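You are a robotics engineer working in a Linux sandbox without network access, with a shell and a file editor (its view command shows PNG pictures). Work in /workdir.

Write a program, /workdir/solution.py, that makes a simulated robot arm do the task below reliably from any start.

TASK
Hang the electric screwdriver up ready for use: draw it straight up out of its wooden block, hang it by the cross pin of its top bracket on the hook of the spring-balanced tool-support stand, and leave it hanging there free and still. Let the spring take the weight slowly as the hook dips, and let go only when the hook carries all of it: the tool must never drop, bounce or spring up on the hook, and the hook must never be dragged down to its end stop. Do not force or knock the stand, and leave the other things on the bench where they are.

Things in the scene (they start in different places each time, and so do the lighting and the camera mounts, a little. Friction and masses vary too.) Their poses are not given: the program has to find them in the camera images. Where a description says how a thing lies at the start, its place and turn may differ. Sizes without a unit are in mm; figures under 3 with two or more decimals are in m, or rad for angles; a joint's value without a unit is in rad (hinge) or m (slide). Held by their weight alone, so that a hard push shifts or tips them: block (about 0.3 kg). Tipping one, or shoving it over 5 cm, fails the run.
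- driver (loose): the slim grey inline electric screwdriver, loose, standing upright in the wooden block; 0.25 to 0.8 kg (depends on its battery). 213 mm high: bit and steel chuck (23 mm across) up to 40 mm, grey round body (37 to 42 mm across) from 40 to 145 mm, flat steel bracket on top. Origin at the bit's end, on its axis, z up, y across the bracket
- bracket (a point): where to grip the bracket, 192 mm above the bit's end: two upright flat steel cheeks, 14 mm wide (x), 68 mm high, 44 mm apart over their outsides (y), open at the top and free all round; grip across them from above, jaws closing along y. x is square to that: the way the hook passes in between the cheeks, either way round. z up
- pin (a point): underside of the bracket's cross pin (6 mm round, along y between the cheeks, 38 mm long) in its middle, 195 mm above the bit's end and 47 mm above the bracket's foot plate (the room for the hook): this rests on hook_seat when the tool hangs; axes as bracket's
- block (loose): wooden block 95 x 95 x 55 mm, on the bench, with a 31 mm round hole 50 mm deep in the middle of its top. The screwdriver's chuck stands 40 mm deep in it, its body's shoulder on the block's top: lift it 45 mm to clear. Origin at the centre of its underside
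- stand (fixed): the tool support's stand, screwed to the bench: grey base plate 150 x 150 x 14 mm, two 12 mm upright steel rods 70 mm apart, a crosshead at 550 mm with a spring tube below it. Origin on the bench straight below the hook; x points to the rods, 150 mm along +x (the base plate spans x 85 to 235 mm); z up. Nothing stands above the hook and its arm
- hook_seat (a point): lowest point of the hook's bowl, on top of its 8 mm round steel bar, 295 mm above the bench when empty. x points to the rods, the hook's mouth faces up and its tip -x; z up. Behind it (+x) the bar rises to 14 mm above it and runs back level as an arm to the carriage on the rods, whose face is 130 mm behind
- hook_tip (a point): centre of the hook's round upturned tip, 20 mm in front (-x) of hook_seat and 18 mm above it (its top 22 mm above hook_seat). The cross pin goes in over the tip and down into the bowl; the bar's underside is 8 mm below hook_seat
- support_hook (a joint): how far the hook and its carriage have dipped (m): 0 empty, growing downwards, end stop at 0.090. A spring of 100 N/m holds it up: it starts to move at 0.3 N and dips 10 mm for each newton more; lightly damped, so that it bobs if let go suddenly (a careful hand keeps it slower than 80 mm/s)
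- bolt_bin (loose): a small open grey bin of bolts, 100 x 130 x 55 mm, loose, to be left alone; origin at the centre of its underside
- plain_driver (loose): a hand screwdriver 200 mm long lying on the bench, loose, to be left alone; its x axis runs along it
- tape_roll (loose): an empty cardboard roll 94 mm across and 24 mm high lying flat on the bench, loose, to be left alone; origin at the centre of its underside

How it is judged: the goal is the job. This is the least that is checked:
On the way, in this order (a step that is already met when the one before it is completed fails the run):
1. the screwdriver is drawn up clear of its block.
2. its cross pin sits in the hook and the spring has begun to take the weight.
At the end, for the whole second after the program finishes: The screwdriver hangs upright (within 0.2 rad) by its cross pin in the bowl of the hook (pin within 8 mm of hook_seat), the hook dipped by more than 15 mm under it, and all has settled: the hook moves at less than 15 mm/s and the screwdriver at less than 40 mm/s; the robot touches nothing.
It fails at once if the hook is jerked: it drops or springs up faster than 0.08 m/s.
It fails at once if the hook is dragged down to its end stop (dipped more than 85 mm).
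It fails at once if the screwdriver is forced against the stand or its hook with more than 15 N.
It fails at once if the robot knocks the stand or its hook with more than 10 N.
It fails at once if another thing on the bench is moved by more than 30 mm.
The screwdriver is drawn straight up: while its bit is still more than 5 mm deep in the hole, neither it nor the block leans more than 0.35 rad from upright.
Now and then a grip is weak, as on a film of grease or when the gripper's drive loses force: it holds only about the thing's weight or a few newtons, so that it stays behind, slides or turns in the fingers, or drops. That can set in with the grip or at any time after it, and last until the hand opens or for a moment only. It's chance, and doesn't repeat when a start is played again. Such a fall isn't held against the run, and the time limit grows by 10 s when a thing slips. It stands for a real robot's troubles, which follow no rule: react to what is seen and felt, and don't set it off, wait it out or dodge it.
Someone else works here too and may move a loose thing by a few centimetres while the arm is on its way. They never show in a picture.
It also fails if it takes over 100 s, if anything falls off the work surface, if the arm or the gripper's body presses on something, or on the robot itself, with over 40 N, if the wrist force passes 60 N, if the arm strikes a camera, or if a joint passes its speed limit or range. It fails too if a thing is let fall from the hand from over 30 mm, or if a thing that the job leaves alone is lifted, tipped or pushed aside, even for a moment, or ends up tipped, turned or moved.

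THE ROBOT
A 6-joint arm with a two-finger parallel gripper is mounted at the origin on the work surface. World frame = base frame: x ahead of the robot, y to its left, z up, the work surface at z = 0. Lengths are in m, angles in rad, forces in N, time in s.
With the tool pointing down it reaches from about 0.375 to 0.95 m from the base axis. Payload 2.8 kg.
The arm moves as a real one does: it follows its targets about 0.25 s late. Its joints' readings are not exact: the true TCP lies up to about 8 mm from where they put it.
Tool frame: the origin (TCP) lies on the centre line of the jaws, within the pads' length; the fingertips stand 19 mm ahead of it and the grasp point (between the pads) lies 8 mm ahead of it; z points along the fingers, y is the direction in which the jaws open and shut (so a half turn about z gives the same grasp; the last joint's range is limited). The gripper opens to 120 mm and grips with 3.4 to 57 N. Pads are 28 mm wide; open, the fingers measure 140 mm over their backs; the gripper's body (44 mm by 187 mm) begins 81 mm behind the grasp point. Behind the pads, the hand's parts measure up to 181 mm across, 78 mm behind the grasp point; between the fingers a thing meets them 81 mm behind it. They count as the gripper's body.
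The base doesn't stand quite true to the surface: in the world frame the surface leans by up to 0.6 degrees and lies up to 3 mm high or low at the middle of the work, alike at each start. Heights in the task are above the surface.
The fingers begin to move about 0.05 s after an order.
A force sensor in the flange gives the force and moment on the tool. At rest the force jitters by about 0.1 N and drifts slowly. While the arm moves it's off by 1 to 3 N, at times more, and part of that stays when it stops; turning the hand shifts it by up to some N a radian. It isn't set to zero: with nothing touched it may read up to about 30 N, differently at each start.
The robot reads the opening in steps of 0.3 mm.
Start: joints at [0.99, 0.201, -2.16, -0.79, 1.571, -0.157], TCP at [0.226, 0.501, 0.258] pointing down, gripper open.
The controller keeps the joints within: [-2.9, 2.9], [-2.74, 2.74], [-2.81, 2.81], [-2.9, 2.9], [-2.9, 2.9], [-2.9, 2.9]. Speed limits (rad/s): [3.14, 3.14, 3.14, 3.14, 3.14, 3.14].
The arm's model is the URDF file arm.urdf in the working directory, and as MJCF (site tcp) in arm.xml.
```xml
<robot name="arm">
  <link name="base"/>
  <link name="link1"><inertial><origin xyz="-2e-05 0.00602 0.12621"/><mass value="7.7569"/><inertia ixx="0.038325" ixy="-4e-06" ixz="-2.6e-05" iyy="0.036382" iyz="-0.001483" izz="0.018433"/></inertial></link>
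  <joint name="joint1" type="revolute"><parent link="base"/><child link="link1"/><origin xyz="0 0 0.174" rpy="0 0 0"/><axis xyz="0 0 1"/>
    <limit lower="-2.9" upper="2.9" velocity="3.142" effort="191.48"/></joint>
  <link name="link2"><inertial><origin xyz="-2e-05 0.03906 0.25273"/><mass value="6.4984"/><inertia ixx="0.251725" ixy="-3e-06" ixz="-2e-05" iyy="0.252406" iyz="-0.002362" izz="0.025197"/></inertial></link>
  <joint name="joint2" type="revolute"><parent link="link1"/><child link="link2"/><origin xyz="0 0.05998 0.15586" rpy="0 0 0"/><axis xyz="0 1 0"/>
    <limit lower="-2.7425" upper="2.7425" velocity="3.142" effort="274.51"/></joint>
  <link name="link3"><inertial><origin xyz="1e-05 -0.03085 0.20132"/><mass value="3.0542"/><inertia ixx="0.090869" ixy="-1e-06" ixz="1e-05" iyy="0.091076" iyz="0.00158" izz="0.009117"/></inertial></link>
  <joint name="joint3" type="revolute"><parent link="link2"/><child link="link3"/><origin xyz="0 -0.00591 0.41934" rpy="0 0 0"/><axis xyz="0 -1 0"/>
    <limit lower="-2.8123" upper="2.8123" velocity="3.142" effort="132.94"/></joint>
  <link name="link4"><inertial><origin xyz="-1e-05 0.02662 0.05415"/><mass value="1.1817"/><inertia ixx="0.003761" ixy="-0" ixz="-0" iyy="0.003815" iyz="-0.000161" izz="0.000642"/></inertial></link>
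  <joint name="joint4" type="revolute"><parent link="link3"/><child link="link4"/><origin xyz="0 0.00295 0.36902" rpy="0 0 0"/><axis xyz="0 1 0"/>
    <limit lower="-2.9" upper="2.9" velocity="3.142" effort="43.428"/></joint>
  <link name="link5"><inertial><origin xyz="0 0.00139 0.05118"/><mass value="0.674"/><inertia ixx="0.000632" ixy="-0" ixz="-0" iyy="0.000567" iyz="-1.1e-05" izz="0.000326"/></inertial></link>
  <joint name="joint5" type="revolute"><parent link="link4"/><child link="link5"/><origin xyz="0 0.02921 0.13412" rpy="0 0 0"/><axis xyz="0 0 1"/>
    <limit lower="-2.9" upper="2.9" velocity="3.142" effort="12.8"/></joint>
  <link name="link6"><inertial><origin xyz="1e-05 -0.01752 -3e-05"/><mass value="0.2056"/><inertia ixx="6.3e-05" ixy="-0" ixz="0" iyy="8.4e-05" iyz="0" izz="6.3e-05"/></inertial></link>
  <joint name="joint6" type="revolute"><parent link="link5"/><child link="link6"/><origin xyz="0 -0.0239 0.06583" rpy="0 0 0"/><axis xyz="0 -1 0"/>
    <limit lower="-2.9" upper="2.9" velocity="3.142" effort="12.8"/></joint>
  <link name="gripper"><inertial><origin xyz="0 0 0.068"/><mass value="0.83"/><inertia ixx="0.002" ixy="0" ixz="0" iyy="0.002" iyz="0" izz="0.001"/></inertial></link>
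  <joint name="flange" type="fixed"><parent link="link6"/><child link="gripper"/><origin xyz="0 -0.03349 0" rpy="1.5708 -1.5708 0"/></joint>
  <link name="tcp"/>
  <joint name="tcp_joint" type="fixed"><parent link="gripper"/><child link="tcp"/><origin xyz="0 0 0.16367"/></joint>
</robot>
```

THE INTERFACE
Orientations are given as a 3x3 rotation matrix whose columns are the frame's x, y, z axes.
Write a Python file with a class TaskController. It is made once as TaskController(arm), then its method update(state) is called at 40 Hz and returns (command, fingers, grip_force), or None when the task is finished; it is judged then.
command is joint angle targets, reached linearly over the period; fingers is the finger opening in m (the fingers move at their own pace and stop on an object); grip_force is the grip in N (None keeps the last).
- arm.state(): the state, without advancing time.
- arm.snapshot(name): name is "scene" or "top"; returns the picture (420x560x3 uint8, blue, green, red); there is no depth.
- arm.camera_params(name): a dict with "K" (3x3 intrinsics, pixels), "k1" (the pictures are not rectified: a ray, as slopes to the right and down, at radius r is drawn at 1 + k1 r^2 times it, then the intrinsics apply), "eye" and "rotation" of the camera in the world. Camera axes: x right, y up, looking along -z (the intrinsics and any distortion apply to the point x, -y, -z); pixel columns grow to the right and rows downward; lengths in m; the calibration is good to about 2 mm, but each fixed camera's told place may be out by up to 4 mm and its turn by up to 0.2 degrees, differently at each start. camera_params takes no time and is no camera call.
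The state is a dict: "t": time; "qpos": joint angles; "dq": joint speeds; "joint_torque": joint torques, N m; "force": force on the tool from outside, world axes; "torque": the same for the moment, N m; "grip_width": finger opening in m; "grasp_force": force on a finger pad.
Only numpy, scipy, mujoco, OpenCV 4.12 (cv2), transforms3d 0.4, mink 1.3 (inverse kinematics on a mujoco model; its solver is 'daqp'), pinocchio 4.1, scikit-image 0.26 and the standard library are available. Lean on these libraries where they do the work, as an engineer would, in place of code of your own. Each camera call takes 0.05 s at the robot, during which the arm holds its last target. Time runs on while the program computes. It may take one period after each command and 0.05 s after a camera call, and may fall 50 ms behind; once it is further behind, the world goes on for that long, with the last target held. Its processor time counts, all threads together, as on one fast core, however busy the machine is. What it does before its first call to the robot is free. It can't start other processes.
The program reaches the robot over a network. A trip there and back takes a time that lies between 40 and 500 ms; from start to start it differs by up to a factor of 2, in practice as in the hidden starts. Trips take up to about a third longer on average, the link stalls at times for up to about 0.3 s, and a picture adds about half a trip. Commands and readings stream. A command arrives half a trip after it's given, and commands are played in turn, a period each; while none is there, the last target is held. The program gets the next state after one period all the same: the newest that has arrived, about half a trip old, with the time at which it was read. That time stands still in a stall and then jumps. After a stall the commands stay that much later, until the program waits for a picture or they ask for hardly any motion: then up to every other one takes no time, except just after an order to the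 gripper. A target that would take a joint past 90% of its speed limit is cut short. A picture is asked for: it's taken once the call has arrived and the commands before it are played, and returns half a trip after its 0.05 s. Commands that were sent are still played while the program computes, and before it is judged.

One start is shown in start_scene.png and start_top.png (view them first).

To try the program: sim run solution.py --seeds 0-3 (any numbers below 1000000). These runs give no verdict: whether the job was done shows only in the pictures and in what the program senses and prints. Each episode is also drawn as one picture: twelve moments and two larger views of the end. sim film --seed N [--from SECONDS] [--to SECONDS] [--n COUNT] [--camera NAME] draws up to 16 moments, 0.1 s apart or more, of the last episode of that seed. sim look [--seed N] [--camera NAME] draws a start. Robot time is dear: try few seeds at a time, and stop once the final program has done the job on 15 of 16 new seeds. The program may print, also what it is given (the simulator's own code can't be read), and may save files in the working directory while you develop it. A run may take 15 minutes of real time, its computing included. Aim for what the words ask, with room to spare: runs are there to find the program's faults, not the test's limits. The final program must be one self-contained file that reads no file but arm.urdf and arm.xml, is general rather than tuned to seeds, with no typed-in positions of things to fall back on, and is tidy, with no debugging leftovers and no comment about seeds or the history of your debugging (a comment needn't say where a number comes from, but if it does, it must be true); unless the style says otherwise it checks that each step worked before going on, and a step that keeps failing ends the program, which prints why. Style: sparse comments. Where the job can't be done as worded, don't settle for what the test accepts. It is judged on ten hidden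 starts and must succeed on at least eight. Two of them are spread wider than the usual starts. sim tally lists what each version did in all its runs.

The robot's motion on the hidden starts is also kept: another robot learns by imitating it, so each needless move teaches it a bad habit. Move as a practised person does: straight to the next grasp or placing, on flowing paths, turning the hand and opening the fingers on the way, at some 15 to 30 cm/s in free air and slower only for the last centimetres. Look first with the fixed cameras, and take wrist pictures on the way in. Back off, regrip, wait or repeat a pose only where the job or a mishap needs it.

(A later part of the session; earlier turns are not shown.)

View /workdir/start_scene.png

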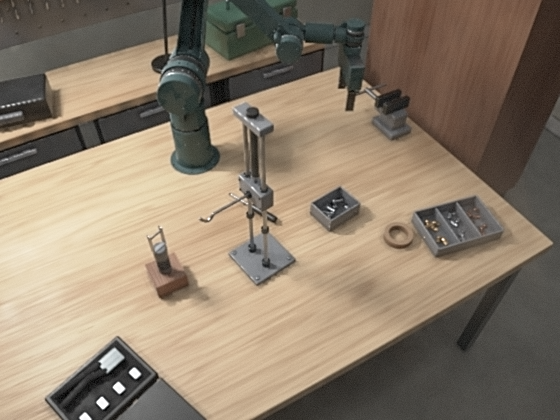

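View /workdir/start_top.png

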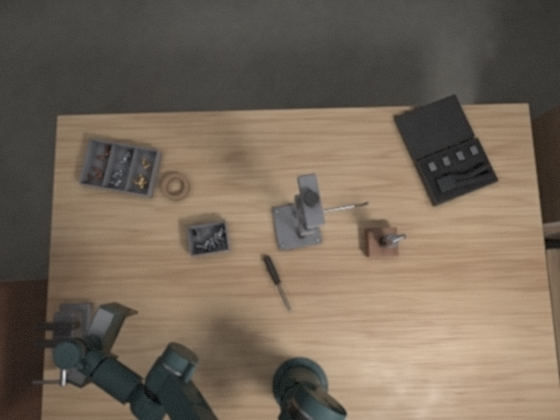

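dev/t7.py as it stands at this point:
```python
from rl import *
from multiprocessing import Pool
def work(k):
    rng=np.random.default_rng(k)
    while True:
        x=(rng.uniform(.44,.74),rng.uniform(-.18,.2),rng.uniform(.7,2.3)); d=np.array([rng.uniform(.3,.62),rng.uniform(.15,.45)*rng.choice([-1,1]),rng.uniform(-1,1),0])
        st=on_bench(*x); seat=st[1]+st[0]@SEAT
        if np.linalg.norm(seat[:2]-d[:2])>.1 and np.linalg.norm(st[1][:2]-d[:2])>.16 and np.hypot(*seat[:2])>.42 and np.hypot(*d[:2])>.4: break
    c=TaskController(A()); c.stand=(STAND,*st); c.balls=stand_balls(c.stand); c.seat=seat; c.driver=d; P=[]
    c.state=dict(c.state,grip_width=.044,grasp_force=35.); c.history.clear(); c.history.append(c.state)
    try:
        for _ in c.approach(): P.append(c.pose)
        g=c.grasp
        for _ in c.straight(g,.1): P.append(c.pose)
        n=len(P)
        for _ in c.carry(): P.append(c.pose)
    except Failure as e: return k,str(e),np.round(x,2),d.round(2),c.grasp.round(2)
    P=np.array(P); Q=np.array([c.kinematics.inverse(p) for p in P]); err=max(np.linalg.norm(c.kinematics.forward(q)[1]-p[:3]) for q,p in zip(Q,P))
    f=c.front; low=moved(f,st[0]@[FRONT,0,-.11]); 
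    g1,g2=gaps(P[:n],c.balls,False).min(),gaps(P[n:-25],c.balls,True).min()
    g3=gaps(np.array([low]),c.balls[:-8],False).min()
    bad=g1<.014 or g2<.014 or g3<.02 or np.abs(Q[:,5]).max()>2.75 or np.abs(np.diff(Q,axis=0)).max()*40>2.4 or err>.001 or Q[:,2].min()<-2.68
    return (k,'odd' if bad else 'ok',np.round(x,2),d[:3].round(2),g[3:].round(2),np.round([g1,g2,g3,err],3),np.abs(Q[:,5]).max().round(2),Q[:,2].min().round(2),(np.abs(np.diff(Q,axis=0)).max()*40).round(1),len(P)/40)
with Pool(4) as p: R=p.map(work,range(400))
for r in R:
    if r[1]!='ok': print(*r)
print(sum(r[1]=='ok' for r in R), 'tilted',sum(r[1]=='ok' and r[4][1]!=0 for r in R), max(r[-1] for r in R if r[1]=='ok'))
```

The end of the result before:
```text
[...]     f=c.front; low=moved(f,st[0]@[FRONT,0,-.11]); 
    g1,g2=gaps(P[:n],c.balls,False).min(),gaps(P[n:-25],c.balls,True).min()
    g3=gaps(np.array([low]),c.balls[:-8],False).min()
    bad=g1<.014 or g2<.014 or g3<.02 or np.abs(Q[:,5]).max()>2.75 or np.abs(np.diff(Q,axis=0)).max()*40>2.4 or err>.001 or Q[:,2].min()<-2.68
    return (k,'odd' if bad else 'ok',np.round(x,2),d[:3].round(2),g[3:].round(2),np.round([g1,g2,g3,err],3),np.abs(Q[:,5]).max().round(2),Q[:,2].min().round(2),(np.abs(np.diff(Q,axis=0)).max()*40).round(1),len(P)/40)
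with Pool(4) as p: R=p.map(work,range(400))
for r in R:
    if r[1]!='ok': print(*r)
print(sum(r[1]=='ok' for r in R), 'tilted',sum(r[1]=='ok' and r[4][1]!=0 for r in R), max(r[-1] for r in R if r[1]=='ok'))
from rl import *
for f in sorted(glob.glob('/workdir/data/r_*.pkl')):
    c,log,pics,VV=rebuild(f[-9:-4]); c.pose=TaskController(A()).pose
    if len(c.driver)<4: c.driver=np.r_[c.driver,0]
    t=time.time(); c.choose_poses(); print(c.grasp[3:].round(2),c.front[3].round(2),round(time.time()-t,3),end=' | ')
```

```bash
cd /workdir/dev; OPENBLAS_NUM_THREADS=1 python3 t7.py; cat rl.py
```

```text
4 odd [0.72 0.01 2.26] [ 0.33 -0.33  0.6 ] [0.6 0.5] [0.199 0.039 0.055 0.61 ] 1.32 -2.62 92.5 8.875
34 odd [0.71 0.02 2.24] [0.59 0.35 0.52] [0.52 0.5 ] [0.197 0.032 0.057 0.165] 0.51 -2.18 66.0 8.3
35 odd [ 0.54 -0.01  2.2 ] [ 0.6   0.18 -0.09] [-0.09  0.35] [0.007 0.01  0.028 0.   ] 0.48 -2.18 0.7 8.575
56 odd [ 0.66 -0.17  2.27] [ 0.53 -0.31  0.21] [-2.93  0.65] [0.072 0.046 0.04  0.658] 2.15 -2.37 109.7 9.25
113 no path keeps clear of the stand [ 0.46 -0.12  0.93] [ 0.5  -0.29 -0.01  0.  ] [ 0.5  -0.29  0.21 -0.01  0.  ]
127 odd [ 0.46 -0.1   1.18] [ 0.59 -0.24  0.92] [ 0.92 -0.2 ] [0.01  0.018 0.117 0.   ] 2.13 -2.47 1.0 8.475
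173 odd [0.51 0.16 2.21] [0.6  0.42 0.77] [0.77 0.  ] [0.014 0.015 0.045 0.   ] 0.78 -2.18 0.8 7.625
176 odd [ 0.71 -0.12  2.19] [0.58 0.4  0.64] [0.64 0.65] [0.359 0.027 0.059 0.672] 0.37 -2.18 139.6 8.875
190 odd [ 0.6  -0.15  2.28] [ 0.51 -0.33  0.23] [0.23 0.65] [0.015 0.015 0.038 0.608] 0.87 -2.62 131.0 8.35
195 no path keeps clear of the stand [ 0.45 -0.15  1.95] [ 0.4  -0.33 -0.67  0.  ] [ 0.4  -0.33  0.21 -0.67  0.65]
206 odd [ 0.7  -0.03  2.3 ] [0.4  0.42 0.7 ] [0.7  0.65] [0.365 0.026 0.06  0.637] 0.4 -2.62 141.1 8.15
215 odd [ 0.71 -0.16  2.29] [ 0.57 -0.31 -0.09] [-0.09  0.65] [0.009 0.009 0.043 0.716] 0.51 -2.62 168.2 8.225
220 odd [ 0.71 -0.11  2.13] [ 0.59 -0.25  0.17] [-2.97  0.5 ] [0.07  0.048 0.047 0.608] 2.38 -2.62 131.1 9.025
225 odd [ 0.62 -0.02  2.3 ] [ 0.37 -0.35 -0.2 ] [-0.2   0.65] [0.056 0.043 0.058 0.057] 0.5 -2.34 39.2 8.375
236 odd [ 0.69 -0.06  2.17] [ 0.54  0.27 -0.78] [-0.78  0.5 ] [0.181 0.029 0.05  0.149] 0.89 -2.18 40.6 8.3
309 odd [ 0.51 -0.16  2.27] [0.5  0.22 0.06] [0.06 0.65] [0.163 0.037 0.032 0.599] 0.2 -2.62 123.5 7.725
316 odd [ 0.74 -0.16  2.24] [ 0.47 -0.18 -0.23] [-0.23  0.65] [0.051 0.037 0.05  0.699] 0.36 -2.62 163.9 8.075
317 odd [ 0.72 -0.1   2.27] [ 0.56 -0.19 -0.78] [-0.78  0.65] [0.023 0.023 0.053 0.675] 0.37 -2.62 148.1 7.95
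336 odd [ 0.72 -0.05  2.24] [0.32 0.28 0.28] [0.28 0.5 ] [0.36  0.032 0.044 0.629] 0.44 -2.18 110.2 7.875
378 odd [ 0.51 -0.13  2.26] [0.56 0.31 0.95] [0.95 0.65] [0.278 0.038 0.036 0.591] 0.39 -2.62 92.5 7.75
386 odd [ 0.51 -0.04  1.94] [ 0.52 -0.43  0.5 ] [ 0.5  -0.35] [0.035 0.075 0.051 0.   ] 2.56 -2.68 1.1 8.175
391 odd [0.44 0.18 1.58] [0.56 0.38 0.17] [ 0.17 -0.5 ] [0.018 0.018 0.123 0.   ] 2.13 -2.74 1.8 7.55
395 odd [0.46 0.07 2.13] [ 0.45 -0.4   0.95] [ 0.95 -0.35] [0.033 0.073 0.049 0.   ] 2.57 -2.71 0.9 8.3
377 tilted 58 9.525
from common import *
import solution as S, os
os.chdir('/workdir')
class A:
    def state(s): return load(0)['state']
def rebuild(key):
    log,pics,info=pickle.load(open('/workdir/data/r_%s.pkl'%key,'rb'))
    c=TaskController(A()); c.__dict__.update(info); c.stand=(STAND,*info['stand'])
    VV=[]
    for d in pics:
        V=[]
        for n,im,p,st in d['V']:
            V.append(View(n,im,p,c.kinematics.things(st)))
        VV.append(V)
    return c,log,pics,VV
```

```bash
cd /workdir/dev; cat > t14.py <<'E'
from rl import *
import re
src=open('t7.py').read().split("with Pool")[0].replace("    f=c.front;","    print(c.front.round(2)); print(np.c_[P,Q][-130::10].round(2))\n    f=c.front;")
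exec(src)
np.set_printoptions(suppress=True,linewidth=200)
for k in (4,220): work(k)
E
OPENBLAS_NUM_THREADS=1 python3 t14.py
```

```text
Traceback (most recent call last):
  File "/workdir/dev/t14.py", line 3, in <module>
    src=open('t7.py').read().split("with Pool")[0].replace("    f=c.front;","    print(c.front.round(2)); print(np.c_[P,Q][-130::10].round(2))\n    f=c.front;")
        ~~~~^^^^^^^^^
FileNotFoundError: [Errno 2] No such file or directory: 't7.py'
```

```bash
cd /workdir/dev; sed -i "s#open('t7.py')#open('/workdir/dev/t7.py')#" t14.py; OPENBLAS_NUM_THREADS=1 python3 t14.py
```

```text
[ 0.86 -0.14  0.32 -0.88  0.5 ]
[[ 0.33 -0.33  0.23  0.6   0.5  -0.75  0.15 -2.33 -0.8   1.08 -1.32]
 [ 0.33 -0.33  0.26  0.6   0.5  -0.75  0.08 -2.29 -0.7   1.08 -1.32]
 [ 0.34 -0.33  0.28  0.57  0.5  -0.73  0.05 -2.2  -0.55  1.09 -1.26]
 [ 0.39 -0.32  0.31  0.44  0.5  -0.67  0.12 -2.   -0.31  1.13 -1.05]
 [ 0.45 -0.32  0.32  0.29  0.5  -0.61  0.23 -1.76 -0.1   1.19 -0.83]
 [ 0.52 -0.31  0.33  0.13  0.5  -0.56  0.37 -1.51  0.08  1.26 -0.63]
 [ 0.58 -0.3   0.34 -0.03  0.5  -0.53  0.51 -1.25  0.25  1.34 -0.45]
 [ 0.64 -0.29  0.34 -0.19  0.5  -0.5   0.67 -0.96  0.41  1.43 -0.27]
 [ 0.7  -0.27  0.34 -0.35  0.5  -0.47  0.86 -0.61  0.59  1.52 -0.1 ]
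 [ 0.76 -0.25  0.34 -0.52  0.5  -0.43  1.27  0.2   0.99  1.61  0.07]
 [ 0.82 -0.22  0.33 -0.68  0.5  -0.4   0.41 -1.68 -0.05  1.71  0.25]
 [ 0.85 -0.17  0.33 -0.82  0.5  -0.36  1.28  0.14  0.87  1.79  0.42]
 [ 0.86 -0.15  0.32 -0.88  0.5  -0.33  1.37  0.31  0.94  1.82  0.49]]
[ 0.82 -0.28  0.32 -1.01  0.5 ]
[[ 0.59 -0.25  0.21 -2.97  0.5  -0.66  0.57 -2.2  -1.56  1.93  2.38]
 [ 0.59 -0.25  0.21 -2.97  0.5  -0.66  0.57 -2.2  -1.56  1.93  2.38]
 [ 0.59 -0.25  0.21 -2.97  0.5  -0.66  0.55 -2.2  -1.54  1.93  2.38]
 [ 0.59 -0.25  0.23 -2.97  0.5  -0.66  0.51 -2.19 -1.49  1.93  2.38]
 [ 0.59 -0.25  0.26 -2.97  0.5  -0.66  0.43 -2.18 -1.41  1.93  2.38]
 [ 0.61 -0.26  0.29 -2.88  0.5  -0.66  0.37 -2.11 -1.24  1.96  2.28]
 [ 0.64 -0.27  0.31 -2.64  0.5  -0.67  0.38 -1.91 -0.94  2.03  2.02]
 [ 0.68 -0.29  0.33 -2.36  0.5  -0.67  0.46 -1.64 -0.61  2.07  1.7 ]
 [ 0.72 -0.31  0.34 -2.06  0.5  -0.65  0.59 -1.32 -0.26  2.06  1.39]
 [ 0.76 -0.32  0.34 -1.76  0.5  -0.63  0.78 -0.91  0.1   2.02  1.08]
 [ 0.8  -0.33  0.33 -1.42  0.5  -0.58  1.1  -0.24  0.57  1.94  0.78]
 [ 0.82 -0.31  0.33 -1.13  0.5  -0.53  1.26  0.08  0.8   1.84  0.54]
 [ 0.82 -0.29  0.32 -1.01  0.5  -0.5   2.45  2.62  2.14  1.81  0.46]]
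```

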